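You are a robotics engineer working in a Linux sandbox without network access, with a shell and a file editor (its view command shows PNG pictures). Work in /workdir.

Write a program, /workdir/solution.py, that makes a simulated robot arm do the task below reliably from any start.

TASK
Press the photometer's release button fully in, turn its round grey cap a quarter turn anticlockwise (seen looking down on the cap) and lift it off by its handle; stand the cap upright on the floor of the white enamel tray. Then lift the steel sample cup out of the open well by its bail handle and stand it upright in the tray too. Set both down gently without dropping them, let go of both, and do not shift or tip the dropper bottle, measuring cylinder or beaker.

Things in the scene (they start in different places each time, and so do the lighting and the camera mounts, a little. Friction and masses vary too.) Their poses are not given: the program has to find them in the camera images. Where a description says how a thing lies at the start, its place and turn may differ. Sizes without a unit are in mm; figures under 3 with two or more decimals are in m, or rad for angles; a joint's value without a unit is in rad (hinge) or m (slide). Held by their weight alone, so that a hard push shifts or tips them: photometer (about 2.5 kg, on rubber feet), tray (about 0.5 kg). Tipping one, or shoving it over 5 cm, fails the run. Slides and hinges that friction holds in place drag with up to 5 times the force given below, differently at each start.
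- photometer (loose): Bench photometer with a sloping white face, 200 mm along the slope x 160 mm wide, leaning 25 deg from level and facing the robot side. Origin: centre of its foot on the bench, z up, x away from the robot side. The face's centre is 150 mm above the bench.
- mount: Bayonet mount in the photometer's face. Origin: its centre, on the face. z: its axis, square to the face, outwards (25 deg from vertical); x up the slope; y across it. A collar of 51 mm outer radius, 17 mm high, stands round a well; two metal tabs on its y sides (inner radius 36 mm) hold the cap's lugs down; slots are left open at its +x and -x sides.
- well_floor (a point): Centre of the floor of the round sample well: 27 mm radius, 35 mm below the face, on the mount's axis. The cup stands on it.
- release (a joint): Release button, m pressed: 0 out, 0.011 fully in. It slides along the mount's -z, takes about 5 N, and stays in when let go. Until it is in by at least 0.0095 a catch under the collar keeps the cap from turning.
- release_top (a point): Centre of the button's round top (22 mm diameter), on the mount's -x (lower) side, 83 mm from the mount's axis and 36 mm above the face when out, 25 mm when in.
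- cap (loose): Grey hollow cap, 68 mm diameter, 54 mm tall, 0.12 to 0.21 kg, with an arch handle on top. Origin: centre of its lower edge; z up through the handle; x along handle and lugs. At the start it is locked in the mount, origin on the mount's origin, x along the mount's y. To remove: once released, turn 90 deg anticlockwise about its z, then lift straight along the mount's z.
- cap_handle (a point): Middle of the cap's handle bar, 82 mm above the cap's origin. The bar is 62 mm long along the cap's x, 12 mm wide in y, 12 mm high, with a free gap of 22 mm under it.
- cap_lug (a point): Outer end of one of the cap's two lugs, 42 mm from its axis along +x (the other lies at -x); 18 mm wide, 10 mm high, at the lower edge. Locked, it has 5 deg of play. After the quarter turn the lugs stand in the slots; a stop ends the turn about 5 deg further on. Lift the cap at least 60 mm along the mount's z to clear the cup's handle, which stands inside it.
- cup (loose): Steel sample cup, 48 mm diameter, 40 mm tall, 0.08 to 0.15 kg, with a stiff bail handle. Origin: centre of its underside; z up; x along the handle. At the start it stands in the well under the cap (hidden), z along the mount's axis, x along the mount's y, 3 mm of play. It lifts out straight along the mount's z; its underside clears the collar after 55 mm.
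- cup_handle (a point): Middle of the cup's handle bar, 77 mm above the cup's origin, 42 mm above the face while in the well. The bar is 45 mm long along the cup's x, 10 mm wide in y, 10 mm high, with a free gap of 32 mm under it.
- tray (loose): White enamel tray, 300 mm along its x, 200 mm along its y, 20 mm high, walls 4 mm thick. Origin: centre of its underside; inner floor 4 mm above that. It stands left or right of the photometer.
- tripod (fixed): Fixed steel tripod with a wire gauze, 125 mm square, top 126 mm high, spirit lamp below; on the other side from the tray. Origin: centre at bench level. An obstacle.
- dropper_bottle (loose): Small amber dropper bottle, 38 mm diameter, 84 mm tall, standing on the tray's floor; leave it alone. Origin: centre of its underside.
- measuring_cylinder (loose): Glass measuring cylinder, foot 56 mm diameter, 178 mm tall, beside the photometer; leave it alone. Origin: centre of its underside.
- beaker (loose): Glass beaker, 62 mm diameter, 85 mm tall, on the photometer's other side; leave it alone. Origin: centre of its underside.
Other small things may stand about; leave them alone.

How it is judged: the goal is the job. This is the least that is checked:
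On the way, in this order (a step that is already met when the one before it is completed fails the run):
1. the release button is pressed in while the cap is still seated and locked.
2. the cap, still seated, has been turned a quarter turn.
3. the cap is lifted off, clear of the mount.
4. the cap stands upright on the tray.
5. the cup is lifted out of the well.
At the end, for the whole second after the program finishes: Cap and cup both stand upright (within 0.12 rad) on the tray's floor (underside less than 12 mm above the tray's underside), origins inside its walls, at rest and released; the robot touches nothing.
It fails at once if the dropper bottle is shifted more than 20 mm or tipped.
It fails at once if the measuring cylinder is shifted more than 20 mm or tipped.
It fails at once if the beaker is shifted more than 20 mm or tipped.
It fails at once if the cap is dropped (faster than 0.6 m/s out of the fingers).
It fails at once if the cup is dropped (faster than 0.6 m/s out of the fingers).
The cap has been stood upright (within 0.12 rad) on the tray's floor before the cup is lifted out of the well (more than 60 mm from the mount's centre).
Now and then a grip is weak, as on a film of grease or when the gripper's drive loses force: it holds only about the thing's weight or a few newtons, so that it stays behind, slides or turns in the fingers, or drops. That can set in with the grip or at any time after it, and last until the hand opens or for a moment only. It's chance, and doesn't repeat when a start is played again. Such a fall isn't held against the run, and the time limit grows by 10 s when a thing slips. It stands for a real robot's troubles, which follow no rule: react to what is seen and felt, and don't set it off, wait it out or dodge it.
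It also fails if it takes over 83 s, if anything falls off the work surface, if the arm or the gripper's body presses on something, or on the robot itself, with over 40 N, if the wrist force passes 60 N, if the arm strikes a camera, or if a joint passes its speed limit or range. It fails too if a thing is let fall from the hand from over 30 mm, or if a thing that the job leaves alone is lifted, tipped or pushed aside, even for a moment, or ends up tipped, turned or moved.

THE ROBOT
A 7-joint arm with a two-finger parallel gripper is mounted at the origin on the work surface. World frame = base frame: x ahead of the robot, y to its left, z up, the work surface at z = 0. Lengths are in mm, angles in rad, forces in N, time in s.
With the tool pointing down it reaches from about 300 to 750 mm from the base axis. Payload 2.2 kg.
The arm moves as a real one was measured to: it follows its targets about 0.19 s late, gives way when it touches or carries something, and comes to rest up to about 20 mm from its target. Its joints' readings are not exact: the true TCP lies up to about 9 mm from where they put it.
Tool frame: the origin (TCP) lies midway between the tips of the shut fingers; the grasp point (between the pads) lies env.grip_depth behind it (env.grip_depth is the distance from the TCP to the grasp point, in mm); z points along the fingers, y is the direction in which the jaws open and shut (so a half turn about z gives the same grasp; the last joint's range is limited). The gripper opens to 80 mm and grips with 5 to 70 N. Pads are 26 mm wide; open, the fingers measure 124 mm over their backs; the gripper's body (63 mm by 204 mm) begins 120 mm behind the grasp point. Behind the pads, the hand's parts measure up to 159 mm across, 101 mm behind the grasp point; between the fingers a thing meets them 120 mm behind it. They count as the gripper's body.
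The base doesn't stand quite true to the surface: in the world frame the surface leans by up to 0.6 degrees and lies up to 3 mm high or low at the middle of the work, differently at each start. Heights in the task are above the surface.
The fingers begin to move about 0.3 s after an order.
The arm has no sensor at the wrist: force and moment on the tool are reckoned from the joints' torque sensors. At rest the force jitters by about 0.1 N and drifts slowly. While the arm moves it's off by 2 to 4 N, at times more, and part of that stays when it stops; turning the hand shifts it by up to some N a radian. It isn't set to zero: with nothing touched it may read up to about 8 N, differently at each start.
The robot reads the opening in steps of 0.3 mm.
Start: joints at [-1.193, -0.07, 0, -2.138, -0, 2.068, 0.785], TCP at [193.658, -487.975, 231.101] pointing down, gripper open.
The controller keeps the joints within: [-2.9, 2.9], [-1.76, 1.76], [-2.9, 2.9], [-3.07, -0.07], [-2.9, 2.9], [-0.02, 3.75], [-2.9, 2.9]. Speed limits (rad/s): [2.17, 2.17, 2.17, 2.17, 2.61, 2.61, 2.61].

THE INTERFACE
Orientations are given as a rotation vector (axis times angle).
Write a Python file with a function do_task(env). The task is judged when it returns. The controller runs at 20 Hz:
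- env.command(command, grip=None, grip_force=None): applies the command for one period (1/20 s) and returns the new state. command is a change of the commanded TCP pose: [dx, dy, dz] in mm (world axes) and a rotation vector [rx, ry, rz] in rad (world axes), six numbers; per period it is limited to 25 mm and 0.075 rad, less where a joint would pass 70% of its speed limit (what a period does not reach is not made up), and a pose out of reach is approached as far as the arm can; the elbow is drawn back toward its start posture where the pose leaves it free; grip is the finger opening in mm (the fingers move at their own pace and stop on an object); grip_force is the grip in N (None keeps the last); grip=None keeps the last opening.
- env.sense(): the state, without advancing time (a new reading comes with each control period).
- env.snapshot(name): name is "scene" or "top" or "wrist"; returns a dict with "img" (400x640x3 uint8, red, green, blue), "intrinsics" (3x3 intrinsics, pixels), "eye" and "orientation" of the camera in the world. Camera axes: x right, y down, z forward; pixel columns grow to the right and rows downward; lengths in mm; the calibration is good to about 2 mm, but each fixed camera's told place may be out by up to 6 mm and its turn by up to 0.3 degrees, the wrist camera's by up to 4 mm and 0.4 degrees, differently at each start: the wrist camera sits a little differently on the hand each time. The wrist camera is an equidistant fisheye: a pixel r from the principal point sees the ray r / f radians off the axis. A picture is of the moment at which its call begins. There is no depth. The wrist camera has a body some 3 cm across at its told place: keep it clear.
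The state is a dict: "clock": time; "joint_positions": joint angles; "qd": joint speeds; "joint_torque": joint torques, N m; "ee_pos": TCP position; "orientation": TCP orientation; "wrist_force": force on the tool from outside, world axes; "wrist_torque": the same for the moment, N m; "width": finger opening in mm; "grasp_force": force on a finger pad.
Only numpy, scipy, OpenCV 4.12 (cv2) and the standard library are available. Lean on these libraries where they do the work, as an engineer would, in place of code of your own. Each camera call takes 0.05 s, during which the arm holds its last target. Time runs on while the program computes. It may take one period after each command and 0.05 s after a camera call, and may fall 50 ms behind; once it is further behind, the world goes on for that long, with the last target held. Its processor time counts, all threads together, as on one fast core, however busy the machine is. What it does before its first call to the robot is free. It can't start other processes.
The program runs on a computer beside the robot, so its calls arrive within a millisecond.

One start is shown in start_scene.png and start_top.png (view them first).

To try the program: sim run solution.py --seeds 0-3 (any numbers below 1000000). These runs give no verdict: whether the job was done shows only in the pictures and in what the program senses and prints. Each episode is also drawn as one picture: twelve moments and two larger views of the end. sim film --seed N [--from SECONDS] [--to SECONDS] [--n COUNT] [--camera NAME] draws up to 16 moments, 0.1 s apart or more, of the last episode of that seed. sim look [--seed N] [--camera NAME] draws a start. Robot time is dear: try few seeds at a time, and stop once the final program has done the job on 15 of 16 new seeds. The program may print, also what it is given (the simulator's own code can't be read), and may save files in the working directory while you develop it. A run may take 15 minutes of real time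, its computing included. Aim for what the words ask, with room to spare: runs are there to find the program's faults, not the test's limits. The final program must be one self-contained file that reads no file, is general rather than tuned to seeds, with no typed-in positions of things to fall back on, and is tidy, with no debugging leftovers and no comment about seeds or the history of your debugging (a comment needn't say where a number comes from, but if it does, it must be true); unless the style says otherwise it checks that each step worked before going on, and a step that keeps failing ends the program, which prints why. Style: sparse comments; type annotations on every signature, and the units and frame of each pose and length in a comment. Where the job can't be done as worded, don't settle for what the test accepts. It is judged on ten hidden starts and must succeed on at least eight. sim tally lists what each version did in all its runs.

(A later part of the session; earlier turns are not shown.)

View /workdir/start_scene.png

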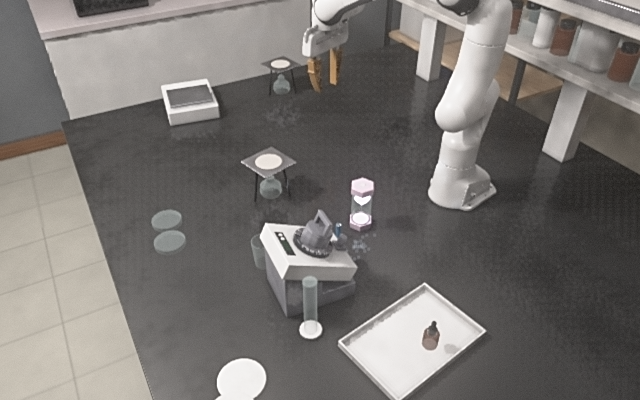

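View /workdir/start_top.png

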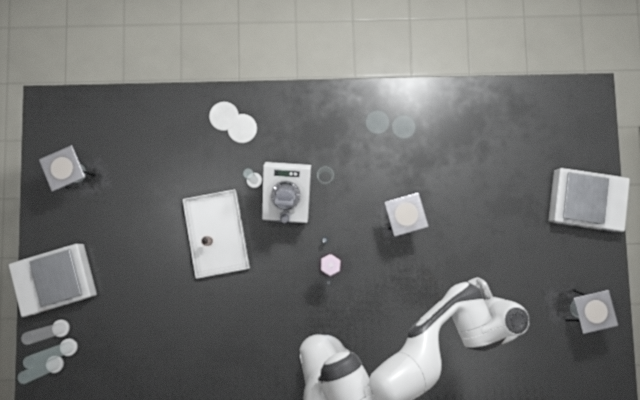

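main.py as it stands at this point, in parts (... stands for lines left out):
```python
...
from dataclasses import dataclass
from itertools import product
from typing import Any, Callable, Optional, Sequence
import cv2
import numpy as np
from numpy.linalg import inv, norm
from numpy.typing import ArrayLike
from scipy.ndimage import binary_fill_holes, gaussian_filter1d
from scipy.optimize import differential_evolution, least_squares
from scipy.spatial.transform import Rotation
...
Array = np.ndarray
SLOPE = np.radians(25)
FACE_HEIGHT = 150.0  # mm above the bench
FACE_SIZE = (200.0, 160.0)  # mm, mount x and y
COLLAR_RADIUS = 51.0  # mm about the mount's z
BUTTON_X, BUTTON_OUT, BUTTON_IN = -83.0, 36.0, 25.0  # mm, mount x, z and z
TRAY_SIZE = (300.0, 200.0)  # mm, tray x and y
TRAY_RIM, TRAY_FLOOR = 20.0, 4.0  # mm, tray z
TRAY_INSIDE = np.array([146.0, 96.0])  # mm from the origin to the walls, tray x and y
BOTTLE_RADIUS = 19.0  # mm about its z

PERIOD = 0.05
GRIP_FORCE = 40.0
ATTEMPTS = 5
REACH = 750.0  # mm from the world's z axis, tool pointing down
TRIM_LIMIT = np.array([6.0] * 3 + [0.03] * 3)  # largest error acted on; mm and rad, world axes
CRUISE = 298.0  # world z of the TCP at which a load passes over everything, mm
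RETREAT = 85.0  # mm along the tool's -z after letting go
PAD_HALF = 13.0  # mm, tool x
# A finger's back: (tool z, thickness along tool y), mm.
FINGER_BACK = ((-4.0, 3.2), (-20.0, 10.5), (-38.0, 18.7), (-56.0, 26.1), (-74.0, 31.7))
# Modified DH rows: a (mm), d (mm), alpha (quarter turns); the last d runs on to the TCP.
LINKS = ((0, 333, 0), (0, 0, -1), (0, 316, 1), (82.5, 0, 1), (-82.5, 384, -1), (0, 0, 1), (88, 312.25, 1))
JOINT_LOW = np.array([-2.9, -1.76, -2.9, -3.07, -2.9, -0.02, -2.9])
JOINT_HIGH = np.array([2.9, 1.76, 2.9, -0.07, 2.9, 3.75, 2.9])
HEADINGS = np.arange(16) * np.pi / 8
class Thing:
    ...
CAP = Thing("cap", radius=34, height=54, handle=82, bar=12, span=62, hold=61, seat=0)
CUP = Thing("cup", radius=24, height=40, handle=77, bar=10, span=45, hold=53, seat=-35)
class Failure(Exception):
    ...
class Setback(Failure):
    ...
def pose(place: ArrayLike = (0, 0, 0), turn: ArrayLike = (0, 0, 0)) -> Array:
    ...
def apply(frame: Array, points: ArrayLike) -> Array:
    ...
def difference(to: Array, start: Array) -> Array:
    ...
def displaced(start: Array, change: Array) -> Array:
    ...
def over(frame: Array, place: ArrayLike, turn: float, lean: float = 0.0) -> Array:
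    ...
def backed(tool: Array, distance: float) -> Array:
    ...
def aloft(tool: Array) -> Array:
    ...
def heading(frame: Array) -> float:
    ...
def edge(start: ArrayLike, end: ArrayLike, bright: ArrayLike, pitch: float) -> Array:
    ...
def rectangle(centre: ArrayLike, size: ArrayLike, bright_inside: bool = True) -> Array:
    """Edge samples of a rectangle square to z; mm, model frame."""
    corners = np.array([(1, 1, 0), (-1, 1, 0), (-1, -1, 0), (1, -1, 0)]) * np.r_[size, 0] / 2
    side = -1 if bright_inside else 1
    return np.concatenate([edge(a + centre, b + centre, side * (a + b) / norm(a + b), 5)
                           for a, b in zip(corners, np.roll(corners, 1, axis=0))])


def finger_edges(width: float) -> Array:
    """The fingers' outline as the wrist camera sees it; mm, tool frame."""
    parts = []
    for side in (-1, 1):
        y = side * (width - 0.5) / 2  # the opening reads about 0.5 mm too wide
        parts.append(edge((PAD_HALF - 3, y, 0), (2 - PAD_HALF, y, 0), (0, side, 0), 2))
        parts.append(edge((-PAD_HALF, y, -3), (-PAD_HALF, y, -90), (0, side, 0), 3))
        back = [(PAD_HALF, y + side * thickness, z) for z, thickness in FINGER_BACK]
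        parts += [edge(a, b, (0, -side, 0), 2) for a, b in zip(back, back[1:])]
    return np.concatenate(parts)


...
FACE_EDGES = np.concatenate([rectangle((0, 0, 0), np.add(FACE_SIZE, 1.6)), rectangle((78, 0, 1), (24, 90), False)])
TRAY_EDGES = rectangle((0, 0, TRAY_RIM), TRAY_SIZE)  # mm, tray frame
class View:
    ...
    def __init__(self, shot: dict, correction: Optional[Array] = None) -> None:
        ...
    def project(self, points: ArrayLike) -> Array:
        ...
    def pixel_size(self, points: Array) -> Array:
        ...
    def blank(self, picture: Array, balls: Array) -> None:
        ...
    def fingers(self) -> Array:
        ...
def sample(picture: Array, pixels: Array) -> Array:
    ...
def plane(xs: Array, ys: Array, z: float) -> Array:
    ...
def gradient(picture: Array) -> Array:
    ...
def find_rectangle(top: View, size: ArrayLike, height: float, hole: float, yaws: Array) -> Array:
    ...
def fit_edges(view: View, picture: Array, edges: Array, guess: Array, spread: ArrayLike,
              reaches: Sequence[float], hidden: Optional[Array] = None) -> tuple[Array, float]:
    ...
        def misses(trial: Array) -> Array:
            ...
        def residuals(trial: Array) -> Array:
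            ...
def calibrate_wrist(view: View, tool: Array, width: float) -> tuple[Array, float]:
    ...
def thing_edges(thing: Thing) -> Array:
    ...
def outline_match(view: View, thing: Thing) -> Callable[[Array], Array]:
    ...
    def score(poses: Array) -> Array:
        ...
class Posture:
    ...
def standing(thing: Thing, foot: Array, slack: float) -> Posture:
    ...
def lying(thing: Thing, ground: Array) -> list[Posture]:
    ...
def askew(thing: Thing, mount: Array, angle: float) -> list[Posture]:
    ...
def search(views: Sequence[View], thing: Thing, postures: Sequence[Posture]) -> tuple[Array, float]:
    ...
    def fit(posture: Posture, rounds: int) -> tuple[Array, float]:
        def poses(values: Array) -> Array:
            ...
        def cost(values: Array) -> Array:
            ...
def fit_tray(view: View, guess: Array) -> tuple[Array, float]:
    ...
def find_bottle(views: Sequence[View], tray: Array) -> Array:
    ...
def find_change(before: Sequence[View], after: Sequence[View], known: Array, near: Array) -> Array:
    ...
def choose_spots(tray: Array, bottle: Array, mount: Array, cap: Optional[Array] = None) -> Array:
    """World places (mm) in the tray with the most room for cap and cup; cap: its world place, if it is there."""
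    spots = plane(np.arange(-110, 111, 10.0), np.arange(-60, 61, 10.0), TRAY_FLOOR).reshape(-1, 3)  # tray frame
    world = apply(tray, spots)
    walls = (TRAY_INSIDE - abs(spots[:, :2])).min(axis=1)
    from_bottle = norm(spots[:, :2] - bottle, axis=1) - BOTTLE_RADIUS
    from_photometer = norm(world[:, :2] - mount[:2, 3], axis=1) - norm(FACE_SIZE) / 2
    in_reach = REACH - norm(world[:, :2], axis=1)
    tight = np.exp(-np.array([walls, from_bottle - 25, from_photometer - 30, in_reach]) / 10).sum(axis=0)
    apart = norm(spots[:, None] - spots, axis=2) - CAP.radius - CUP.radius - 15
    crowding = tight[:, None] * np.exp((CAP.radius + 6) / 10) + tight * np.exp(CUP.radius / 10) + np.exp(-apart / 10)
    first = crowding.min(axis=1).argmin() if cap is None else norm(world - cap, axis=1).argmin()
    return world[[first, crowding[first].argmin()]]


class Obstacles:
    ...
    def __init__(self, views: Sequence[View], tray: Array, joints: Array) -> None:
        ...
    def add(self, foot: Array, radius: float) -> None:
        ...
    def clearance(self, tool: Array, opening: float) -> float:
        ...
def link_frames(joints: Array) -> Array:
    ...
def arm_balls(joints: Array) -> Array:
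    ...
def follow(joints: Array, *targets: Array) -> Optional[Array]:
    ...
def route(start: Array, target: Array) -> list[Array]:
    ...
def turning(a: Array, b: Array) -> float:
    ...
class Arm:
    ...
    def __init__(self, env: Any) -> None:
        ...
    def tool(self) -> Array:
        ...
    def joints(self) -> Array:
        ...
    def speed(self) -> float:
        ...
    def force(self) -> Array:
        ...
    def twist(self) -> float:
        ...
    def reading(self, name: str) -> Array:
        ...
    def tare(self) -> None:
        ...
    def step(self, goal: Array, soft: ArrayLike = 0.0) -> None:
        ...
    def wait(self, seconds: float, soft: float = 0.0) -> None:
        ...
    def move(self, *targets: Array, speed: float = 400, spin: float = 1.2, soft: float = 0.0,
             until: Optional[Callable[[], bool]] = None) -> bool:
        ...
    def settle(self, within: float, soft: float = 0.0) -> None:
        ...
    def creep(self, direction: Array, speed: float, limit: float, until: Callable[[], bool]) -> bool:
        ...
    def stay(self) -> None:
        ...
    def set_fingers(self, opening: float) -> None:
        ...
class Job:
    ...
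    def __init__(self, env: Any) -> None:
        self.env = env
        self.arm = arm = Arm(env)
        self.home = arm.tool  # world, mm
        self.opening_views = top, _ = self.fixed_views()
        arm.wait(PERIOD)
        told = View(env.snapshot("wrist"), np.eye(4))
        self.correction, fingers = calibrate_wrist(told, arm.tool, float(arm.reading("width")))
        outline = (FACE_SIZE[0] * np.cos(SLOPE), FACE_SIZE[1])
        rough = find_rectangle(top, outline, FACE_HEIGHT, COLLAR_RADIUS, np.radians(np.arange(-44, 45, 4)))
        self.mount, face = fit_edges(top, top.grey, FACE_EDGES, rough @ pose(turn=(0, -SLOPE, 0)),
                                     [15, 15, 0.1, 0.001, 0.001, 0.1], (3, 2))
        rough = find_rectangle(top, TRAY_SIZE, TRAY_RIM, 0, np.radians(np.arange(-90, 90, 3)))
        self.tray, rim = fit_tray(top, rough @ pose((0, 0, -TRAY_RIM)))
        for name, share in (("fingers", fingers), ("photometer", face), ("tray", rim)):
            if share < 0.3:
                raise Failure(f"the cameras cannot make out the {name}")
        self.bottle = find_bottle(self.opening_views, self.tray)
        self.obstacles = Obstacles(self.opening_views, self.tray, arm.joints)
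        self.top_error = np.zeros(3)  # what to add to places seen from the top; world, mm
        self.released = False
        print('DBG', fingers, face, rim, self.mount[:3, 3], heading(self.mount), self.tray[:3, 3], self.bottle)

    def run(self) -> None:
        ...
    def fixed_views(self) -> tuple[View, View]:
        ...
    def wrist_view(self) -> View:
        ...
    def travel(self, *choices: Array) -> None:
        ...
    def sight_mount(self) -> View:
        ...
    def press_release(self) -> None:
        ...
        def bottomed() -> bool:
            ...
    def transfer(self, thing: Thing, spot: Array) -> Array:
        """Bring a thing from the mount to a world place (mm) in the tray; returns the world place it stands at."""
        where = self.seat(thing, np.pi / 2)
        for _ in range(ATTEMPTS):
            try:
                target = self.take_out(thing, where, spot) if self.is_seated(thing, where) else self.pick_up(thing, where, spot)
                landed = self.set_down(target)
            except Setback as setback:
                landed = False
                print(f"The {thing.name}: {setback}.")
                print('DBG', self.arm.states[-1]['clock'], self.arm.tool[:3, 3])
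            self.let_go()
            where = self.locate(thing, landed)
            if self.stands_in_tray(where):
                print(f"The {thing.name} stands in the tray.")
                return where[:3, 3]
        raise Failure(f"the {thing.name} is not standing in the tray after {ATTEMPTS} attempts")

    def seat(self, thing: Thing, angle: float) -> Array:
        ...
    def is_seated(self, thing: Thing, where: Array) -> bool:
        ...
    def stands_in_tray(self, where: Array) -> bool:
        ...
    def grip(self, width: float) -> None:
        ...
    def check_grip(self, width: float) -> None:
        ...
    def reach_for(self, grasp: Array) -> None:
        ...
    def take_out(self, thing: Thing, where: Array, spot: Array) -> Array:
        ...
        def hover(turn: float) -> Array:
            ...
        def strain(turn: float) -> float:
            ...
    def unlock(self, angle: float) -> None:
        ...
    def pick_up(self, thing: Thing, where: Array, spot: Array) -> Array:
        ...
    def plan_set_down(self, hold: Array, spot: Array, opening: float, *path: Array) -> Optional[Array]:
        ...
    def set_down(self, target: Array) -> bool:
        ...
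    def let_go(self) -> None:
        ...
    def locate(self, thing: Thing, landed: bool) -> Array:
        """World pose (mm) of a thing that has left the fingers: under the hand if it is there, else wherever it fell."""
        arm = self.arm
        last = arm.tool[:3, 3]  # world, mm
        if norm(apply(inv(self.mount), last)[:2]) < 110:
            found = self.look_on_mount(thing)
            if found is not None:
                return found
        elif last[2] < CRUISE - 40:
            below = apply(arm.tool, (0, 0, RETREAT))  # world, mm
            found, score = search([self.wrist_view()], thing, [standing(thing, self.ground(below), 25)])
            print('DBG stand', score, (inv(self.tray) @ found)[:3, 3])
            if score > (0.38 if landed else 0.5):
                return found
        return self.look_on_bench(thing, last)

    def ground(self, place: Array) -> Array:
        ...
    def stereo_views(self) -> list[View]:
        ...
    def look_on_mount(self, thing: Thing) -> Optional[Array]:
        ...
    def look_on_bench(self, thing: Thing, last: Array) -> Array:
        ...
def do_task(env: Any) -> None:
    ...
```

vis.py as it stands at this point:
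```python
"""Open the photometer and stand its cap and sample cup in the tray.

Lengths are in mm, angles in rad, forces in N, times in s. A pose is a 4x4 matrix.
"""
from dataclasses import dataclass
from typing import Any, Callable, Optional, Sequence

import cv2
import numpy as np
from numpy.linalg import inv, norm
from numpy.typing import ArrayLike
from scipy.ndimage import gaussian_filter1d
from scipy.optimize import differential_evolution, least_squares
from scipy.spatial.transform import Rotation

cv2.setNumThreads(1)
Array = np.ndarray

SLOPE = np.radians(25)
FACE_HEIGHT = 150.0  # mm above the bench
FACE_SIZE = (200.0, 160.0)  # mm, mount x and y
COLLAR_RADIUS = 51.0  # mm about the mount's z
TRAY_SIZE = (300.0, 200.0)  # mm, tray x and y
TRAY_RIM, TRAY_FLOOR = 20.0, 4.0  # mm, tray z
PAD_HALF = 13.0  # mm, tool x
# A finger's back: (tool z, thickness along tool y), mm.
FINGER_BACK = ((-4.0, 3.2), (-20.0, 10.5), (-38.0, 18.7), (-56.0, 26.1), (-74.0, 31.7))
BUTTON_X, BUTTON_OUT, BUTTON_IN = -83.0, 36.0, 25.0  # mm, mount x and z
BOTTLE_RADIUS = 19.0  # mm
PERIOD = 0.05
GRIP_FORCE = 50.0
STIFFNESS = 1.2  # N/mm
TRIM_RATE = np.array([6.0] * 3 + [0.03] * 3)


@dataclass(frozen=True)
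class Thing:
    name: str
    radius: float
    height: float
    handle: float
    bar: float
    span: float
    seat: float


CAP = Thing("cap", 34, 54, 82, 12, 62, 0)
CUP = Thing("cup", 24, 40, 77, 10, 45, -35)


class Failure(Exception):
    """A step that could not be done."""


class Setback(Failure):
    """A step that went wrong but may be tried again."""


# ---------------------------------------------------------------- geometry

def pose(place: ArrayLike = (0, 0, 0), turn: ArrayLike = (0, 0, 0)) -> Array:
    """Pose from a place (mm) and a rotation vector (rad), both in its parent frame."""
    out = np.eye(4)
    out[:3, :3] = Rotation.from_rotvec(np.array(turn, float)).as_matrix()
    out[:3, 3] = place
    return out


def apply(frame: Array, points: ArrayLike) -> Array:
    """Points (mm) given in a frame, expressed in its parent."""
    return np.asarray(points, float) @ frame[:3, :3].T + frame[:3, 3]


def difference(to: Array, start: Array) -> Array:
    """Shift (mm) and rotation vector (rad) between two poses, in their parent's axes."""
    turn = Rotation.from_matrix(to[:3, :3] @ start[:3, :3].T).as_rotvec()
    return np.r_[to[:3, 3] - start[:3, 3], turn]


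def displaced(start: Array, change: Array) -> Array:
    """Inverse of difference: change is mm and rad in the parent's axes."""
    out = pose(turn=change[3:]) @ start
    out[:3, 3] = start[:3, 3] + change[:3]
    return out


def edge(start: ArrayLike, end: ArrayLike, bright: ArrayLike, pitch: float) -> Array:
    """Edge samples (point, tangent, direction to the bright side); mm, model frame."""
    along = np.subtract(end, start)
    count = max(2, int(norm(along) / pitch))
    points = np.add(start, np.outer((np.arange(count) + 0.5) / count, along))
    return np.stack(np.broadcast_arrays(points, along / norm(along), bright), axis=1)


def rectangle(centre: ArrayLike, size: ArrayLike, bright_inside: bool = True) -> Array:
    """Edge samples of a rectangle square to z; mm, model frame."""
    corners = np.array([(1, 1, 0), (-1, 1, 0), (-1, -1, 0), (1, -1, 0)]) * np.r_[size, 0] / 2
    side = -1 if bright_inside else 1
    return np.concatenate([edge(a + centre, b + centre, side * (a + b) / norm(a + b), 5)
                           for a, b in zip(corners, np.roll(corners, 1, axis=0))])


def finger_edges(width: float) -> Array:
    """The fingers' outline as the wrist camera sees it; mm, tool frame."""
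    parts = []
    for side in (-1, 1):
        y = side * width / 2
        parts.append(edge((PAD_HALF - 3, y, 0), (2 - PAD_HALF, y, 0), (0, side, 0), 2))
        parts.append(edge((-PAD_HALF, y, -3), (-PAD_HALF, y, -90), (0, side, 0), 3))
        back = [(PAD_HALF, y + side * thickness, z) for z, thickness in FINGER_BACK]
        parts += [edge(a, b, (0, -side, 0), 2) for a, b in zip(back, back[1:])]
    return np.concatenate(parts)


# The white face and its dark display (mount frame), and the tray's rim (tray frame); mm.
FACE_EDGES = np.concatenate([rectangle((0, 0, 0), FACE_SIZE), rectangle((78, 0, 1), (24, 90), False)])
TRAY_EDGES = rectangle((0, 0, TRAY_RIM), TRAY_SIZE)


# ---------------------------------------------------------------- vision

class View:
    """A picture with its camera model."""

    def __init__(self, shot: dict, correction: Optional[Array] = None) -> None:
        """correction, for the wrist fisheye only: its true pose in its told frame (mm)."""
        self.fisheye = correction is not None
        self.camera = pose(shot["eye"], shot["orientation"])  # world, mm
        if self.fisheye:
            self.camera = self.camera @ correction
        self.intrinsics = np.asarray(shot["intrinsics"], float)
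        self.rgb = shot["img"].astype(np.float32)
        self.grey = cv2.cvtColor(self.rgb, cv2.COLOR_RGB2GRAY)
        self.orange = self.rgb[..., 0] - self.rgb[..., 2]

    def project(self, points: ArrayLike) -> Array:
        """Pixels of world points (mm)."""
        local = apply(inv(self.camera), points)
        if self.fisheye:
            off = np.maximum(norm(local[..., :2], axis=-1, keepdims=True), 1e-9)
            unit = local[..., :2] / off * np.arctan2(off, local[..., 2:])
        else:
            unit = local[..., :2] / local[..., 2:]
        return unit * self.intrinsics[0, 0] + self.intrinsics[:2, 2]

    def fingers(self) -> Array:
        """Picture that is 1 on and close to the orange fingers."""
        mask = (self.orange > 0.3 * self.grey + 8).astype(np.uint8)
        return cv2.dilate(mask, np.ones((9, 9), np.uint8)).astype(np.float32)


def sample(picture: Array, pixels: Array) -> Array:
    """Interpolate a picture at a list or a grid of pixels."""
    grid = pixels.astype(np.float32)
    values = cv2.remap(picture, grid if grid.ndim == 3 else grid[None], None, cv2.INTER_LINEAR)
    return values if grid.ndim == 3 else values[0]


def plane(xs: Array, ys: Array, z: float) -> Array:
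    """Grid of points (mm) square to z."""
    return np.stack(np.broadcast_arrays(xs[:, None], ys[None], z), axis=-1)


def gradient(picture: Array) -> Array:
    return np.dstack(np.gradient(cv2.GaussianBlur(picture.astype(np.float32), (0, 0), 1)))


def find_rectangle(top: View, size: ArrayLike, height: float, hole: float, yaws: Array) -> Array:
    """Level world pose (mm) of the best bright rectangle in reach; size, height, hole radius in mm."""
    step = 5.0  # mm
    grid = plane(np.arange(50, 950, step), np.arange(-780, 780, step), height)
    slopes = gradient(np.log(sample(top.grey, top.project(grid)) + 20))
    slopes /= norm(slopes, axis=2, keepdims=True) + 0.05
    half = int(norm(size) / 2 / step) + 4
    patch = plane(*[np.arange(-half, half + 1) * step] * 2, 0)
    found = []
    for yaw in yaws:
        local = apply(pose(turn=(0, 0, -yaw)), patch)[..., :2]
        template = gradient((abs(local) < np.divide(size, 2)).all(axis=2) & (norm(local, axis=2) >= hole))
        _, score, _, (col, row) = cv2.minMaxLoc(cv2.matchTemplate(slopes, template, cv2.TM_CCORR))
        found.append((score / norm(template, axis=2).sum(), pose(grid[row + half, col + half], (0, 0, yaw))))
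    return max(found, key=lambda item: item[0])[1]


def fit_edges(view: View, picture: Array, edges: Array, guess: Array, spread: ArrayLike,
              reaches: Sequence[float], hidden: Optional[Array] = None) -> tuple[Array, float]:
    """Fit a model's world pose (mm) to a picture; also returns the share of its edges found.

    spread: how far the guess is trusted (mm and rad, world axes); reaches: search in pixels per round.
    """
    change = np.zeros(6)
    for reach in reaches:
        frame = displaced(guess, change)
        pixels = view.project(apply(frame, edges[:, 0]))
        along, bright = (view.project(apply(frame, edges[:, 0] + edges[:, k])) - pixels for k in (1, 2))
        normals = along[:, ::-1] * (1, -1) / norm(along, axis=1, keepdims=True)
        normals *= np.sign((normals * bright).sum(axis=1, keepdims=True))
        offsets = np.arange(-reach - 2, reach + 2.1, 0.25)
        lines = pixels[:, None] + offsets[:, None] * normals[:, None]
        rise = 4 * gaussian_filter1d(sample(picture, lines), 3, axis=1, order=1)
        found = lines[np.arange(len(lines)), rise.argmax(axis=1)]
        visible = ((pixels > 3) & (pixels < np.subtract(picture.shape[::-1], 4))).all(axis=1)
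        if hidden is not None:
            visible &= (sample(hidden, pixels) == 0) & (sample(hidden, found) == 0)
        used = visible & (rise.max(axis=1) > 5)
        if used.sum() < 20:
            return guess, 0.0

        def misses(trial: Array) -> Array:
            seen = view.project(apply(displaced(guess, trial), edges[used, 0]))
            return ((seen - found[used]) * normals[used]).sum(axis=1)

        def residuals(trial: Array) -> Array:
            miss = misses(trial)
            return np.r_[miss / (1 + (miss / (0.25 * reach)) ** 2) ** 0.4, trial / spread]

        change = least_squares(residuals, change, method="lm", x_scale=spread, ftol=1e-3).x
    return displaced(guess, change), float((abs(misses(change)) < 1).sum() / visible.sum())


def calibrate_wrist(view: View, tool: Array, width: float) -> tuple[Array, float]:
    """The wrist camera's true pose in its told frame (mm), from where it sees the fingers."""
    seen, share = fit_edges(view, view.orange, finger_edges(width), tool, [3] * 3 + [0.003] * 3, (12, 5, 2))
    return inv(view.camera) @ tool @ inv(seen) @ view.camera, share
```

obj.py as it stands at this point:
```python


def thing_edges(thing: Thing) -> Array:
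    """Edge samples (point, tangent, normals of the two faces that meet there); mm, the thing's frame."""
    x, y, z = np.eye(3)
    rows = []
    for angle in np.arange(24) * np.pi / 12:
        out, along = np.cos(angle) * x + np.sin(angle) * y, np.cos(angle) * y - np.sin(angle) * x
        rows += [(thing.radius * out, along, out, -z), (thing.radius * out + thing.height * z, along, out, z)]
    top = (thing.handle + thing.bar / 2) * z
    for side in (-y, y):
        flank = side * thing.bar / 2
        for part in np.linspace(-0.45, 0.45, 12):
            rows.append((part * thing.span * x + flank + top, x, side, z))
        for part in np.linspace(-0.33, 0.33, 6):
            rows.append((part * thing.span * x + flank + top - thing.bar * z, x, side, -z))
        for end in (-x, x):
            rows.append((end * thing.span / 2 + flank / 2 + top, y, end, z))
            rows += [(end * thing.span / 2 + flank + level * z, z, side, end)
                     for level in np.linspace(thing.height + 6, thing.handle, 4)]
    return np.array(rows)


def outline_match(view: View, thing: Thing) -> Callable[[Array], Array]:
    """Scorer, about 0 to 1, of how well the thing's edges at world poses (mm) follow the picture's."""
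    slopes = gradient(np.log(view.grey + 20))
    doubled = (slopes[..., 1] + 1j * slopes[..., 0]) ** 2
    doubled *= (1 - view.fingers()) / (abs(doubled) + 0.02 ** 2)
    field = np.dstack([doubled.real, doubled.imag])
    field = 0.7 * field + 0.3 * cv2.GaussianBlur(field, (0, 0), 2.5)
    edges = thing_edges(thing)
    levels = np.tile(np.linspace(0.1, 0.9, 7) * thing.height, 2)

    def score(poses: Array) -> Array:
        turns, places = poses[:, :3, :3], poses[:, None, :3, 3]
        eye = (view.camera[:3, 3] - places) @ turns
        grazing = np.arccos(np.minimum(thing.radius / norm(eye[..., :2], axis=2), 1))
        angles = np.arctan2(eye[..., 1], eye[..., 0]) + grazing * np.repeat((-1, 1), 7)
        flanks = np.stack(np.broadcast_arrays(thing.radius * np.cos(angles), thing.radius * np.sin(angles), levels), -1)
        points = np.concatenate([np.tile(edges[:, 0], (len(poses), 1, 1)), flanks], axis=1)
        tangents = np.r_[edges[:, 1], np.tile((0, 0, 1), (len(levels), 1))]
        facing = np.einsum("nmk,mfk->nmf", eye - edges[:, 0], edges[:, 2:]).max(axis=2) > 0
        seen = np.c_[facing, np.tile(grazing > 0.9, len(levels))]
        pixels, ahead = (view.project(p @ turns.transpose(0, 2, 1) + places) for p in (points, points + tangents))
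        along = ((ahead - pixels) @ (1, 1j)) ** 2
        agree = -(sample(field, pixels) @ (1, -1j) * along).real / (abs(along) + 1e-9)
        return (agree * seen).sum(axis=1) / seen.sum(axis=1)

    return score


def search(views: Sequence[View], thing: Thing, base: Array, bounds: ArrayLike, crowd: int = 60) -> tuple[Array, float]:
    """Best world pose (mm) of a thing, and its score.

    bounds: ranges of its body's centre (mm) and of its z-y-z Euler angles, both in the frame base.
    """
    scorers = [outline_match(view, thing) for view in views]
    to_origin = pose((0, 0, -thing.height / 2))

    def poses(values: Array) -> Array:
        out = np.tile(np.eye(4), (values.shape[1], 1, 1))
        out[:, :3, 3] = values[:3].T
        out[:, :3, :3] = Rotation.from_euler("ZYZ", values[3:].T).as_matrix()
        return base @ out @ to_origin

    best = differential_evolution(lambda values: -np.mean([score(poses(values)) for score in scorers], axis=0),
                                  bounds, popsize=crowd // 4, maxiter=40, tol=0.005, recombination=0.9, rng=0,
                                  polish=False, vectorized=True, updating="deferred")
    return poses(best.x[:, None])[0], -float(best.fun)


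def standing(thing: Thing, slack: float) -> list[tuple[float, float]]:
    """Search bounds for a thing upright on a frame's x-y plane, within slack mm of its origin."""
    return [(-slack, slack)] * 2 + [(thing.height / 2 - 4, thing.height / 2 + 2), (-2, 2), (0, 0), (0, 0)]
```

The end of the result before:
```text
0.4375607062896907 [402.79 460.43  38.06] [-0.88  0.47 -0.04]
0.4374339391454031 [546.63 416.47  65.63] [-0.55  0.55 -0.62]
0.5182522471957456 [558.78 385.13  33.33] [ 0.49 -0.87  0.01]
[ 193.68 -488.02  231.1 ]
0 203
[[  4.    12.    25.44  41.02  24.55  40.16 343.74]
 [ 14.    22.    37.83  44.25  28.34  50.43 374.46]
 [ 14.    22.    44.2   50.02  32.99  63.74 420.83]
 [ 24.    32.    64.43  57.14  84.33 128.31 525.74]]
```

```bash
cd /workdir; grep -v "DBG" main.py > solution.py; python3 - <<'E'
s=open('solution.py').read()
def rep(a,b):
    global s
    assert a in s,a
    s=s.replace(a,b)
rep('''                target = self.take_out(thing, where, spot) if self.is_seated(thing, where) else self.pick_up(thing, where, spot)
                landed = self.set_down(target)
''','''                lift = self.take_out if self.is_seated(thing, where) else self.pick_up
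                landed = self.set_down(lift(thing, where, spot))
''')
s=s.replace("opening_views","first_views")
rep("def finger_edges(width: float) -> Array:\n    \"\"\"The fingers' outline as the wrist camera sees it; mm, tool frame.","def finger_edges(width: float) -> Array:\n    \"\"\"Outline of the fingers, width mm apart, as the wrist camera sees it; mm, tool frame.")
rep("World pose (mm) of a thing that has left the fingers: under the hand if it is there, else wherever it fell.","World pose (mm) of a thing that has left the fingers; landed: it was felt to touch down.")
open('solution.py','w').write(s)
E
awk 'length>120{print FILENAME": "FNR}' solution.py; sed -n '420,$p' solution.py
```

```text
solution.py: 454
solution.py: 751
    apart = norm(spots[:, None] - spots, axis=2) - CAP.radius - CUP.radius - 15
    crowding = tight[:, None] * np.exp((CAP.radius + 6) / 10) + tight * np.exp(CUP.radius / 10) + np.exp(-apart / 10)
    first = crowding.min(axis=1).argmin() if cap is None else norm(world - cap, axis=1).argmin()
    return world[[first, crowding[first].argmin()]]


class Obstacles:
    """Takes as occupied what looks cluttered to both fixed cameras; things in the tray are kept as balls."""

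    def __init__(self, views: Sequence[View], tray: Array, joints: Array) -> None:
        """views: top and scene; tray: world pose, mm."""
        self.views = views
        self.rim = tray[2, 3] + TRAY_RIM  # world z, mm
        self.balls = np.empty((0, 4))  # world x, y, z and radius, mm
        self.gaps = []
        for view in views:
            clutter = (norm(gradient(np.log(view.grey + 20)), axis=2) > 0.05).astype(np.uint8)
            if view is views[0]:
                rim = apply(tray, rectangle((0, 0, TRAY_RIM), np.add(TRAY_SIZE, 56))[:, 0])
                cv2.fillConvexPoly(clutter, cv2.convexHull(view.project(rim).astype(np.int32)), 0)
                view.blank(clutter, arm_balls(joints))
            clutter = cv2.morphologyEx(clutter, cv2.MORPH_CLOSE, cv2.getStructuringElement(cv2.MORPH_ELLIPSE, (11, 11)))
            self.gaps.append(cv2.distanceTransform(np.uint8(~binary_fill_holes(clutter)), cv2.DIST_L2, 3))

    def add(self, foot: Array, radius: float) -> None:
        """Note a thing of this radius (mm) that stands at a world place (mm)."""
        self.balls = np.r_[self.balls, [np.r_[foot + (0, 0, z), radius] for z in (15, 35, 55, 88 - radius)]]

    def clearance(self, tool: Array, opening: float) -> float:
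        """Room (mm) round the hand at a world pose (mm) with its fingers so many mm apart."""
        fingers = [(0, side * (opening / 2 + t / 2), z, 8 + t / 2) for z, t in FINGER_BACK for side in (-1, 1)]
        body = [(0, y, z, 38) for y in (-70, -35, 0, 35, 70) for z in (-158, -190)]
        hand = np.array(fingers + body + [(80, -21, -185, 25), (0, 0, -240, 55), (0, 0, -310, 75)])  # tool frame
        centres = apply(tool, hand[:, :3])
        gaps = [sample(gap, view.project(centres)) * view.pixel_size(centres) for view, gap in zip(self.views, self.gaps)]
        clutter = np.max([*gaps, centres[:, 2] - 200], axis=0)
        balls = (norm(centres[:, None] - self.balls[:, :3], axis=2) - self.balls[:, 3]).min(axis=1)
        above = np.r_[np.full(len(fingers), np.inf), centres[len(fingers):, 2] - self.rim]
        return float((np.min([clutter, balls, above], axis=0) - hand[:, 3]).min())


def link_frames(joints: Array) -> Array:
    """World poses (mm) of the seven joints; the last is the TCP."""
    frames = [np.eye(4)]
    for (a, d, twist), angle in zip(LINKS, joints - np.r_[[0] * 6, np.pi / 4]):
        c, s, flat = np.cos(angle), np.sin(angle), 1 - abs(twist)
        frames.append(frames[-1] @ [[c, -s, 0, a], [s * flat, c * flat, -twist, -twist * d],
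                                    [s * twist, c * twist, flat, flat * d], [0, 0, 0, 1]])
    return np.array(frames[1:])


def arm_balls(joints: Array) -> Array:
    """Balls (world x, y, z, radius; mm) that cover the arm."""
    ends = np.r_[[(0, 0, 0)], link_frames(joints)[:, :3, 3]]
    centres = np.linspace(ends[:-1], ends[1:], 8).reshape(-1, 3)
    return np.c_[centres, np.full(len(centres), 125)]


def follow(joints: Array, *targets: Array) -> Optional[Array]:
    """Joints after moving through world tool poses (mm); None if that nears a limit of the arm."""
    for target in targets:
        for _ in range(60):
            frames = link_frames(joints)
            error = difference(target, frames[-1]) / np.repeat((300, 1), 3)
            if norm(error) < 0.01:
                break
            axes = frames[:, :3, 2]
            jacobian = np.c_[np.cross(axes, frames[-1, :3, 3] - frames[:, :3, 3]) / 300, axes].T
            inverse = np.linalg.pinv(jacobian, rcond=0.03)
            elbow = (np.eye(7) - inverse @ jacobian)[2] * -0.3 * joints[2]
            joints = joints + inverse @ error / max(1.0, norm(error) / 0.2) + elbow
            if (joints < JOINT_LOW + 0.1).any() or (joints > JOINT_HIGH - 0.1).any():
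                return None
        else:
            return None
    return joints if abs(joints[6]) < 2.6 else None


def route(start: Array, target: Array) -> list[Array]:
    """World tool poses (mm) that lead from start to target above everything on the bench."""
    return [aloft(end) for end in (start, target) if end[2, 3] < CRUISE - 1] + [target]


def turning(a: Array, b: Array) -> float:
    """Angle between two poses."""
    return float(norm(difference(a, b)[3:]))


# ---------------------------------------------------------------- motion

class Arm:
    """Follows tool poses (world, mm) and trims away the arm's sag and friction."""

    def __init__(self, env: Any) -> None:
        self.env = env
        self.states = [env.sense()] * 3
        self.goal = self.sent = self.tool  # world, mm
        self.recent = [self.goal] * 8
        self.trim = np.zeros(6)  # mm and rad, world axes
        self.zero = np.zeros(6)
        self.opening = 80.0  # mm
        self.held: Optional[float] = None  # width of what is in the fingers, mm

    @property
    def tool(self) -> Array:
        """Measured TCP pose; world, mm."""
        return pose(self.states[-1]["ee_pos"], self.states[-1]["orientation"])

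    @property
    def joints(self) -> Array:
        return np.array(self.states[-1]["joint_positions"])

    @property
    def speed(self) -> float:
        """Of the TCP, mm/s."""
        return float(norm(np.subtract(self.states[-1]["ee_pos"], self.states[-2]["ee_pos"])) / PERIOD)

    @property
    def force(self) -> Array:
        """Outside force on the tool since the last tare; world axes."""
        return self.reading("wrist_force") - self.zero[:3]

    @property
    def twist(self) -> float:
        """Outside moment (N m) about the tool's z since the last tare."""
        return float((self.reading("wrist_torque") - self.zero[3:]) @ self.tool[:3, 2])

    def reading(self, name: str) -> Array:
        return np.mean([state[name] for state in self.states], axis=0)

    def tare(self) -> None:
        self.zero = np.r_[self.reading("wrist_force"), self.reading("wrist_torque")]

    def step(self, goal: Array, soft: ArrayLike = 0.0) -> None:
        """One period towards a world pose (mm); soft, a number or a matrix, gives way to contact."""
        self.goal, tool = goal, self.tool
        error = np.mean([difference(late, tool) for late in self.recent[:6]], axis=0)  # allows for the arm's lag
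        push = np.dot(soft, self.force)
        error[:3] += push * max(0.0, 1 - 4 / max(norm(push), 1e-6))
        self.trim += 0.12 / (1 + (self.speed / 200) ** 2) * np.clip(error, -TRIM_LIMIT, TRIM_LIMIT)
        change = difference(displaced(goal, self.trim), self.sent)
        change /= max(1.0, norm(change[:3]) / 25, norm(change[3:]) / 0.075)
        self.states = self.states[1:] + [self.env.command(change, grip=self.opening, grip_force=GRIP_FORCE)]
        self.sent = displaced(self.sent, change)
        self.recent = self.recent[1:] + [goal]
        if norm(self.force) > 45:
            raise Failure("the hand is pushing too hard on something")
        if self.held is not None and self.reading("width") < self.held / 5:
            self.held = None
            raise Setback("it slipped out of the fingers")

    def wait(self, seconds: float, soft: float = 0.0) -> None:
        for _ in range(round(seconds / PERIOD)):
            self.step(self.goal, soft)

    def move(self, *targets: Array, speed: float = 400, spin: float = 1.2, soft: float = 0.0,
             until: Optional[Callable[[], bool]] = None) -> bool:
        """Move through world poses (mm) at up to speed (mm/s) and spin (rad/s); True if until cut it short."""
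        start = self.goal
        legs = [difference(b, a) for a, b in zip((start, *targets), targets)]
        spans = np.array([max(1.5 * norm(leg[:3]) / speed, 1.5 * norm(leg[3:]) / spin,
                              np.sqrt(norm(leg[:3]) / 220), 0.1) for leg in legs])
        begins = np.r_[0, np.cumsum(spans[:-1] - 0.3 * np.minimum(spans[:-1], spans[1:]))]
        for time in np.arange(PERIOD, begins[-1] + spans[-1] + PERIOD, PERIOD):
            goal = start
            for leg, part in zip(legs, np.clip((time - begins) / spans, 0, 1)):
                goal = displaced(goal, leg * part ** 2 * (3 - 2 * part))
            self.step(goal, soft)
            if until and until():
                self.stay()
                return True
        return False

    def settle(self, within: float, soft: float = 0.0) -> None:
        """Wait a little for the tool to rest within so many mm of its goal."""
        for count in range(30):
            self.step(self.goal, soft)
            error = difference(self.goal, self.tool)
            if count > 5 and norm(error[:3]) < within and norm(error[3:]) < 0.01 * within and self.speed < 8:
                return

    def creep(self, direction: Array, speed: float, limit: float, until: Callable[[], bool]) -> bool:
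        """Advance along a world direction at speed (mm/s) by at most limit mm; True if until came to hold."""
        done = False
        for _ in range(int(limit / speed / PERIOD)):
            self.step(pose(direction * speed * PERIOD) @ self.goal, np.eye(3) - np.outer(direction, direction))
            if done := until():
                break
        self.stay()
        return done

    def stay(self) -> None:
        """Take the present pose as the goal."""
        self.goal = self.tool
        self.recent = [self.goal] * len(self.recent)

    def set_fingers(self, opening: float) -> None:
        """Drive the fingers towards an opening (mm) until they stop."""
        self.opening, self.held = opening, None
        self.wait(0.5, soft=1)
        for _ in range(30):
            if np.ptp([state["width"] for state in self.states]) < 0.5:
                return
            self.step(self.goal, soft=1)


# ---------------------------------------------------------------- the job

class Job:
    """The steps of the task. mount and tray are world poses, bottle is x, y in the tray frame; all mm."""

    def __init__(self, env: Any) -> None:
        self.env = env
        self.arm = arm = Arm(env)
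        self.home = arm.tool  # world, mm
        self.first_views = top, _ = self.fixed_views()
        arm.wait(PERIOD)
        told = View(env.snapshot("wrist"), np.eye(4))
        self.correction, fingers = calibrate_wrist(told, arm.tool, float(arm.reading("width")))
        outline = (FACE_SIZE[0] * np.cos(SLOPE), FACE_SIZE[1])
        rough = find_rectangle(top, outline, FACE_HEIGHT, COLLAR_RADIUS, np.radians(np.arange(-44, 45, 4)))
        self.mount, face = fit_edges(top, top.grey, FACE_EDGES, rough @ pose(turn=(0, -SLOPE, 0)),
                                     [15, 15, 0.1, 0.001, 0.001, 0.1], (3, 2))
        rough = find_rectangle(top, TRAY_SIZE, TRAY_RIM, 0, np.radians(np.arange(-90, 90, 3)))
        self.tray, rim = fit_tray(top, rough @ pose((0, 0, -TRAY_RIM)))
        for name, share in (("fingers", fingers), ("photometer", face), ("tray", rim)):
            if share < 0.3:
                raise Failure(f"the cameras cannot make out the {name}")
        self.bottle = find_bottle(self.first_views, self.tray)
        self.obstacles = Obstacles(self.first_views, self.tray, arm.joints)
        self.top_error = np.zeros(3)  # what to add to places seen from the top; world, mm
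        self.released = False

    def run(self) -> None:
        arm = self.arm
        from_top = self.mount
        self.travel(over(self.mount, (-40, 0, 170), 0))
        self.sight_mount()
        self.top_error = difference(self.mount, from_top)[:3]
        self.tray = pose(self.top_error) @ self.tray
        self.obstacles.add(apply(self.tray, np.r_[self.bottle, TRAY_FLOOR]), BOTTLE_RADIUS)
        self.press_release()
        cap = self.transfer(CAP, choose_spots(self.tray, self.bottle, self.mount)[0])
        self.obstacles.add(cap, CAP.radius)
        self.transfer(CUP, choose_spots(self.tray, self.bottle, self.mount, cap)[1])
        arm.wait(0.2)

    def fixed_views(self) -> tuple[View, View]:
        return View(self.env.snapshot("top")), View(self.env.snapshot("scene"))

    def wrist_view(self) -> View:
        self.arm.settle(8)
        return View(self.env.snapshot("wrist"), self.correction)

    def travel(self, *choices: Array) -> None:
        """Go to whichever of these world tool poses (mm) is in reach with the least turning."""
        arm = self.arm
        x, y, z = aloft(arm.goal)[:3, 3]
        unwound = over(pose(), (x, y, z), np.arctan2(y, x) + (np.pi / 4 - arm.joints[6]) / 3)  # world, mm
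        nearest = sorted(choices, key=lambda choice: turning(choice, arm.goal))
        direct = [route(arm.goal, target) for target in nearest]
        for path in direct + [route(arm.goal, unwound) + route(unwound, target) for target in nearest]:
            if follow(arm.joints, *path) is not None:
                arm.move(*path)
                return
        raise Failure("the arm cannot reach where it has to go")

    def sight_mount(self) -> View:
        view = self.wrist_view()
        guess = pose(self.mount[:3, 3], (0, 0, heading(self.mount))) @ pose(turn=(0, -SLOPE, 0))
        self.mount, share = fit_edges(view, view.grey, FACE_EDGES, guess, [15, 15, 10, 0.015, 0.015, 0.1],
                                      (16, 6, 2), view.fingers())
        if share < 0.5:
            raise Failure("the wrist camera cannot make out the photometer's face")
        return view

    def press_release(self) -> None:
        arm, axis = self.arm, self.mount[:3, 2]
        trace: list[tuple[float, float]] = []  # fingertips' mount z (mm), force along it

        def bottomed() -> bool:
            height, force = (inv(self.mount) @ arm.tool)[2, 3], arm.force @ axis
            trace.append((height, force))
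            rise = force - min(f for h, f in trace if h < height + 0.8)
            return force > 32 or (height < BUTTON_IN + 4 and force > 15 and rise > 9)

        for _ in range(ATTEMPTS):
            trace.clear()
            arm.opening = 0
            arm.move(over(self.mount, (BUTTON_X, 0, 120), 0), over(self.mount, (BUTTON_X + 2, 0, BUTTON_OUT + 12), 0))
            arm.settle(3)
            arm.tare()
            unloaded = arm.trim.copy()
            stopped = arm.creep(-axis, 14, 50, bottomed)
            arm.trim = unloaded
            arm.move(over(self.mount, (BUTTON_X - 5, 0, 120), 0), speed=180)
            if stopped and abs(trace[-1][0] - BUTTON_IN) < 6:
                self.released = True
                return
            self.sight_mount()
        raise Failure("the release button does not go fully in")

    def transfer(self, thing: Thing, spot: Array) -> Array:
        """Bring a thing from the mount to a world place (mm) in the tray; returns the world place it stands at."""
        where = self.seat(thing, np.pi / 2)
        for _ in range(ATTEMPTS):
            try:
                lift = self.take_out if self.is_seated(thing, where) else self.pick_up
                landed = self.set_down(lift(thing, where, spot))
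            except Setback as setback:
                landed = False
                print(f"The {thing.name}: {setback}.")
            self.let_go()
            where = self.locate(thing, landed)
            if self.stands_in_tray(where):
                print(f"The {thing.name} stands in the tray.")
                return where[:3, 3]
        raise Failure(f"the {thing.name} is not standing in the tray after {ATTEMPTS} attempts")

    def seat(self, thing: Thing, angle: float) -> Array:
        """World pose (mm) of a thing in the mount, where its weight draws it a little down the slope."""
        return self.mount @ pose((-1.5, 0, thing.seat), (0, 0, angle))

    def is_seated(self, thing: Thing, where: Array) -> bool:
        """where: world pose, mm."""
        local = inv(self.seat(thing, 0)) @ where
        return bool(norm(local[:2, 3]) < 8 and local[2, 3] < 6 and local[2, 2] > np.cos(0.12))

    def stands_in_tray(self, where: Array) -> bool:
        """where: world pose, mm."""
        local = inv(self.tray) @ where
        return bool((abs(local[:2, 3]) < TRAY_INSIDE - 15).all() and local[2, 3] < TRAY_RIM and local[2, 2] > np.cos(0.1))

    def grip(self, width: float) -> None:
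        """Shut the fingers on something so many mm wide."""
        self.arm.set_fingers(0)
        self.check_grip(width)
        self.arm.held = width

    def check_grip(self, width: float) -> None:
        """width: mm expected between the pads, which give by a few mm."""
        state = self.arm.states[-1]
        if state["grasp_force"] < GRIP_FORCE / 2:
            raise Setback("the grip is weak")
        if not width - 7 < state["width"] < width + 2:
            raise Setback("it does not lie square between the fingers")

    def reach_for(self, grasp: Array) -> None:
        """Feel the way to a world tool pose (mm), stopping short of anything in the way."""
        arm = self.arm
        arm.tare()
        if not arm.move(grasp, speed=110, until=lambda: norm(arm.force) > 12):
            arm.settle(1.8, soft=1)
        if norm(difference(grasp, arm.tool)[:3]) > 12:
            raise Setback("something is in the fingers' way")

    def take_out(self, thing: Thing, where: Array, spot: Array) -> Array:
        """Unlock and lift a thing seated at a world pose (mm); returns the world tool pose (mm) to set it down."""
        arm = self.arm
        if not self.released:
            self.travel(over(self.mount, (-40, 0, 170), 0))
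            self.press_release()
        angle = (heading(inv(self.mount) @ where) - np.pi / 4) % np.pi + np.pi / 4
        to_turn = np.pi - angle if thing is CAP else 0.0
        hold = over(pose(), (0, 0, thing.hold), 0)  # the thing's frame, mm

        def hover(turn: float) -> Array:
            """World tool pose (mm) above the handle."""
            return backed(self.seat(thing, turn) @ hold, 78)

        def strain(turn: float) -> float:
            ends = [follow(arm.joints, aloft(arm.goal), hover(turn), hover(turn + more)) for more in (0, to_turn)]
            return max(np.inf if end is None else abs(end[6]) for end in ends)

        angle = min(angle, angle - np.pi, key=strain)
        arm.opening = 40
        self.travel(hover(angle))
        self.sight_mount()
        target = self.plan_set_down(hold, spot, 40, hover(angle + to_turn))
        if target is None:
            raise Failure(f"there is no way to set the {thing.name} down")
        self.reach_for(self.seat(thing, angle) @ hold)
        arm.tare()
        self.grip(thing.bar)
        if abs(to_turn) > 0.05:
            self.unlock(to_turn)
        if arm.move(backed(arm.goal, 78), speed=85, soft=1, until=lambda: norm(arm.force) > 16):
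            arm.move(self.seat(thing, angle + to_turn) @ hold, speed=40, soft=1)
            raise Setback("it sticks in the mount")
        return target

    def unlock(self, angle: float) -> None:
        arm = self.arm
        start, end = arm.goal, arm.goal @ pose(turn=(0, 0, -angle))  # world, mm
        # The moment reading drifts as the hand turns, so its limit grows with the turn.
        if not arm.move(end, spin=1.0, soft=1, until=lambda: abs(arm.twist) > 1.1 + turning(arm.tool, start)):
            arm.settle(2.5, soft=1)
        if turning(end, arm.tool) > 0.08:
            self.released = turning(start, arm.tool) > 0.3
            raise Setback("it does not turn")
        self.check_grip(CAP.bar)

    def pick_up(self, thing: Thing, where: Array, spot: Array) -> Array:
        """Lift a fallen thing from a world pose (mm); returns the world tool pose (mm) to set it down."""
        arm = self.arm
        if where[2, 2] > 0.5:
            width, opening = thing.bar, 45
            holds = [over(pose(), (0, 0, thing.hold + 3), turn, lean)  # the thing's frame, mm
                     for lean, turn in product((0, -0.4, 0.4), (0, np.pi))]
        else:
            # On its side it is taken round the body, at a slant that lets the hand stand it up.
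            width, opening = 2 * thing.radius, min(80, 2 * thing.radius + 22)
            up = np.arctan2(where[2, 1], where[2, 0])
            holds = [backed(over(pose(), (0, 0, thing.height / 2), up, lean), -7) @ pose(turn=(0, 0, turn))
                     for lean, turn in product((0.85, 1.0, 0.7, 1.12, 1.22), (0, np.pi))]
        on_mount = where[2, 3] > FACE_HEIGHT - 50
        rooms = [15 if on_mount else min(15, self.obstacles.clearance(where @ hold, opening)) for hold in holds]
        for room, hold in sorted(zip(rooms, holds), key=lambda choice: -choice[0]):
            if room < 0:
                break
            grasp = where @ hold
            path = route(arm.goal, backed(grasp, 65))
            lifted = pose(where[:3, 2] * 60 if on_mount else (0, 0, 40)) @ grasp
            target = self.plan_set_down(hold, spot, opening, *path, grasp, lifted)
            if target is not None:
                arm.opening = opening
                arm.move(*path, spin=1.0)
                arm.settle(3)
                self.reach_for(grasp)
                self.grip(width)
                if arm.move(lifted, speed=85, soft=1, until=lambda: norm(arm.force) > 18):
                    raise Setback("it is caught on something")
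                return target
        raise Failure(f"the {thing.name} has fallen where the hand cannot take it safely")

    def plan_set_down(self, hold: Array, spot: Array, opening: float, *path: Array) -> Optional[Array]:
        """World tool pose (mm) that stands a thing at a world place (mm) after a path of world tool poses.

        hold: tool pose in the thing's frame (mm); opening: of the fingers when they let go (mm).
        """
        joints = follow(self.arm.joints, *path)
        if joints is None:
            return None
        targets = [pose(spot, (0, 0, turn)) @ hold for turn in HEADINGS]
        rooms = [self.obstacles.clearance(target, opening) for target in targets]
        costs = [turning(target, path[-1]) - min(room, 30) / 10 for target, room in zip(targets, rooms)]
        for best in np.argsort(costs):
            there_and_away = *route(path[-1], targets[best]), aloft(backed(targets[best], RETREAT))
            if rooms[best] > min(0, max(rooms) - 5) and follow(joints, *there_and_away) is not None:
                return targets[best]
        return None

    def set_down(self, target: Array) -> bool:
        """Carry the load to a world tool pose (mm) and lower it; True if the tray was felt to bear it."""
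        arm = self.arm
        arm.move(*route(arm.goal, pose((0, 0, 32)) @ target))
        arm.settle(6)
        arm.tare()
        return arm.creep(np.array([0.0, 0.0, -1.0]), 22, 55, lambda: arm.force[2] > 7 and arm.speed < 8)

    def let_go(self) -> None:
        arm = self.arm
        arm.set_fingers(min(80.0, float(arm.reading("width")) + 30))
        arm.move(backed(arm.goal, RETREAT if arm.goal[2, 3] < CRUISE - 40 else 20), speed=200)

    def locate(self, thing: Thing, landed: bool) -> Array:
        """World pose (mm) of a thing that has left the fingers; landed: it was felt to touch down."""
        arm = self.arm
        last = arm.tool[:3, 3]  # world, mm
        if norm(apply(inv(self.mount), last)[:2]) < 110:
            found = self.look_on_mount(thing)
            if found is not None:
                return found
        elif last[2] < CRUISE - 40:
            below = apply(arm.tool, (0, 0, RETREAT))  # world, mm
            found, score = search([self.wrist_view()], thing, [standing(thing, self.ground(below), 25)])
            if score > (0.38 if landed else 0.5):
                return found
        return self.look_on_bench(thing, last)

    def ground(self, place: Array) -> Array:
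        """Level world pose (mm) on the tray's floor or the bench, under a world place (mm)."""
        foot = np.r_[place[:2], self.tray[2, 3]]
        inside = (abs(apply(inv(self.tray), foot)[:2]) < TRAY_INSIDE).all()
        return pose(foot + (0, 0, TRAY_FLOOR * inside))

    def stereo_views(self) -> list[View]:
        middle, views = self.arm.goal, []
        for shift in ((-30, -40, 0), (-30, 70, 0)):  # mm, tool frame
            self.arm.move(middle @ pose(shift))
            views.append(self.wrist_view())
        return views

    def look_on_mount(self, thing: Thing) -> Optional[Array]:
        """World pose (mm) of the thing if it is in or on the mount."""
        arm = self.arm
        arm.opening = 70
        angle = heading(inv(self.mount) @ arm.goal)
        arm.move(over(self.seat(thing, angle), (-30, 0, 175), 0))
        view = self.sight_mount()
        found, score = search([view], thing, [standing(thing, self.seat(thing, angle), 4)])
        if score < 0.42:
            found, score = search(self.stereo_views(), thing, askew(thing, self.mount, angle))
            if score < 0.36:
                return None
            if not self.is_seated(thing, found):
                return found
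        return self.seat(thing, heading(inv(self.mount) @ found))

    def look_on_bench(self, thing: Thing, last: Array) -> Array:
        """World pose (mm) of a thing that fell from a world place (mm)."""
        arm = self.arm
        arm.opening = 80
        self.travel(self.home)
        arm.settle(5)
        known = np.r_[arm_balls(arm.joints), [np.r_[apply(self.mount, (0, 0, 40)), 70]],
                      self.obstacles.balls + (0, 0, 0, 12)]
        base = self.ground(find_change(self.first_views, self.fixed_views(), known, last) + self.top_error[:2])
        self.travel(*(over(base @ pose(turn=(0, 0, turn)), (0, 0, 215), 0) for turn in HEADINGS))
        views = self.stereo_views()
        found, score = search(views, thing, [standing(thing, base, 20), *lying(thing, base)])
        if score < 0.38:
            raise Failure(f"the {thing.name} has fallen and is not to be found")
        return found


def do_task(env: Any) -> None:
    try:
        Job(env).run()
    except Failure as failure:
        print(f"Stopped: {failure}.")
```

```bash
cd /workdir; python3 - <<'E'
s=open('solution.py').read()
def rep(a,b):
    global s
    assert a in s,a
    s=s.replace(a,b)
rep("view.pixel_size(centres) for view, gap in","view.pixel_size(centres)\n                for view, gap in")
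rep('''def stands_in_tray(self, where''','''def stands_in_tray(self, thing: Thing, where''');rep("self.stands_in_tray(where)","self.stands_in_tray(thing, where)")
rep("        return bool((abs(local[:2, 3]) < TRAY_INSIDE - 15).all() and local","        inside = (abs(local[:2, 3]) < TRAY_INSIDE - thing.radius + 5).all()\n        return bool(inside and local")
rep('''                    raise Setback("it is caught''','''                    arm.move(grasp, speed=40, soft=1)
                    raise Setback("it is caught''')
rep("        fingers = [(0, side *","        # The fingers, body, camera and wrist as balls: tool x, y, z and radius, mm.\n        fingers = [(0, side *");rep("(0, 0, -310, 75)])  # tool frame","(0, 0, -310, 75)])")
rep("centres[:, 2] - 200]","centres[:, 2] - CLUTTER_TOP]");rep("CRUISE = 298.0","CLUTTER_TOP = 200.0  # world z up to which things on the bench reach, mm\nCRUISE = 298.0")
rep(".reshape(-1, 3)  # tray frame",".reshape(-1, 3)  # tray, mm")
rep('''    """The wrist camera's true pose in its told frame (mm), from where it sees the fingers."""''','''    """The wrist camera's true pose in its told frame (mm), from the fingers; tool: world pose (mm); width: mm."""''')
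rep('''        arm = self.arm
        from_top = self.mount
''','''        from_top = self.mount  # world, mm
''');rep("        arm.wait(0.2)","        self.arm.wait(0.2)")
rep('''    """Interpolate a picture at''','''    """Interpolate a picture at''')
rep("to_origin = pose((0, 0, -thing.height / 2))","to_origin = pose((0, 0, -thing.height / 2))  # mm, from the body's middle")
rep("        where = self.seat(thing, np.pi / 2)\n","        where = self.seat(thing, np.pi / 2)  # world, mm\n")
open('solution.py','w').write(s)
E
sim run solution.py --seeds 100-103; sim run solution.py --seeds 104-107
```

```text
seed 100: ran (45.45 s, 0.4 s of it while the program computed)
  peaks (forces smoothed over 0.04 s; joint_speed as a share of its limit): {'wrist_N': 16.83, 'joint_speed': 0.7}
  printed:
    The cap stands in the tray.
    The cup stands in the tray.
seed 101: ran (52.94 s, 0.44 s of it while the program computed)
  peaks (forces smoothed over 0.04 s; joint_speed as a share of its limit): {'wrist_N': 26.15, 'joint_speed': 0.63}
  printed:
    The cap: the grip is weak.
    The cap stands in the tray.
    The cup stands in the tray.
seed 102: ran (44.43 s, 0.42 s of it while the program computed)
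  peaks (forces smoothed over 0.04 s; joint_speed as a share of its limit): {'wrist_N': 25.76, 'joint_speed': 0.54}
  printed:
    The cap stands in the tray.
    The cup stands in the tray.
seed 103: ran (46.24 s, 0.49 s of it while the program computed)
  peaks (forces smoothed over 0.04 s; joint_speed as a share of its limit): {'wrist_N': 20.8, 'joint_speed': 0.71}
  printed:
    The cap stands in the tray.
    The cup stands in the tray.
seed 100 drawn, picture: /workdir/pics/film_40_100.png
seed 101 drawn, picture: /workdir/pics/film_40_101.png
seed 102 drawn, picture: /workdir/pics/film_40_102.png
seed 103 drawn, picture: /workdir/pics/film_40_103.png
4 run
seed 104: ran (45.73 s, 0.38 s of it while the program computed)
  peaks (forces smoothed over 0.04 s; joint_speed as a share of its limit): {'wrist_N': 28.27, 'joint_speed': 0.43}
  printed:
    The cap stands in the tray.
    The cup stands in the tray.
seed 105: ran (44.68 s, 0.42 s of it while the program computed)
  peaks (forces smoothed over 0.04 s; joint_speed as a share of its limit): {'wrist_N': 25.74, 'joint_speed': 0.63}
  printed:
    The cap stands in the tray.
    The cup stands in the tray.
seed 106: ran (45.03 s, 0.42 s of it while the program computed)
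  peaks (forces smoothed over 0.04 s; joint_speed as a share of its limit): {'wrist_N': 24.73, 'joint_speed': 0.5}
  printed:
    The cap stands in the tray.
    The cup stands in the tray.
seed 107: ran (44.96 s, 0.41 s of it while the program computed)
  peaks (forces smoothed over 0.04 s; joint_speed as a share of its limit): {'wrist_N': 24.51, 'joint_speed': 0.43}
  printed:
    The cap stands in the tray.
    The cup stands in the tray.
seed 104 drawn, picture: /workdir/pics/film_44_104.png
seed 105 drawn, picture: /workdir/pics/film_44_105.png
seed 106 drawn, picture: /workdir/pics/film_44_106.png
seed 107 drawn, picture: /workdir/pics/film_44_107.png
4 run
```

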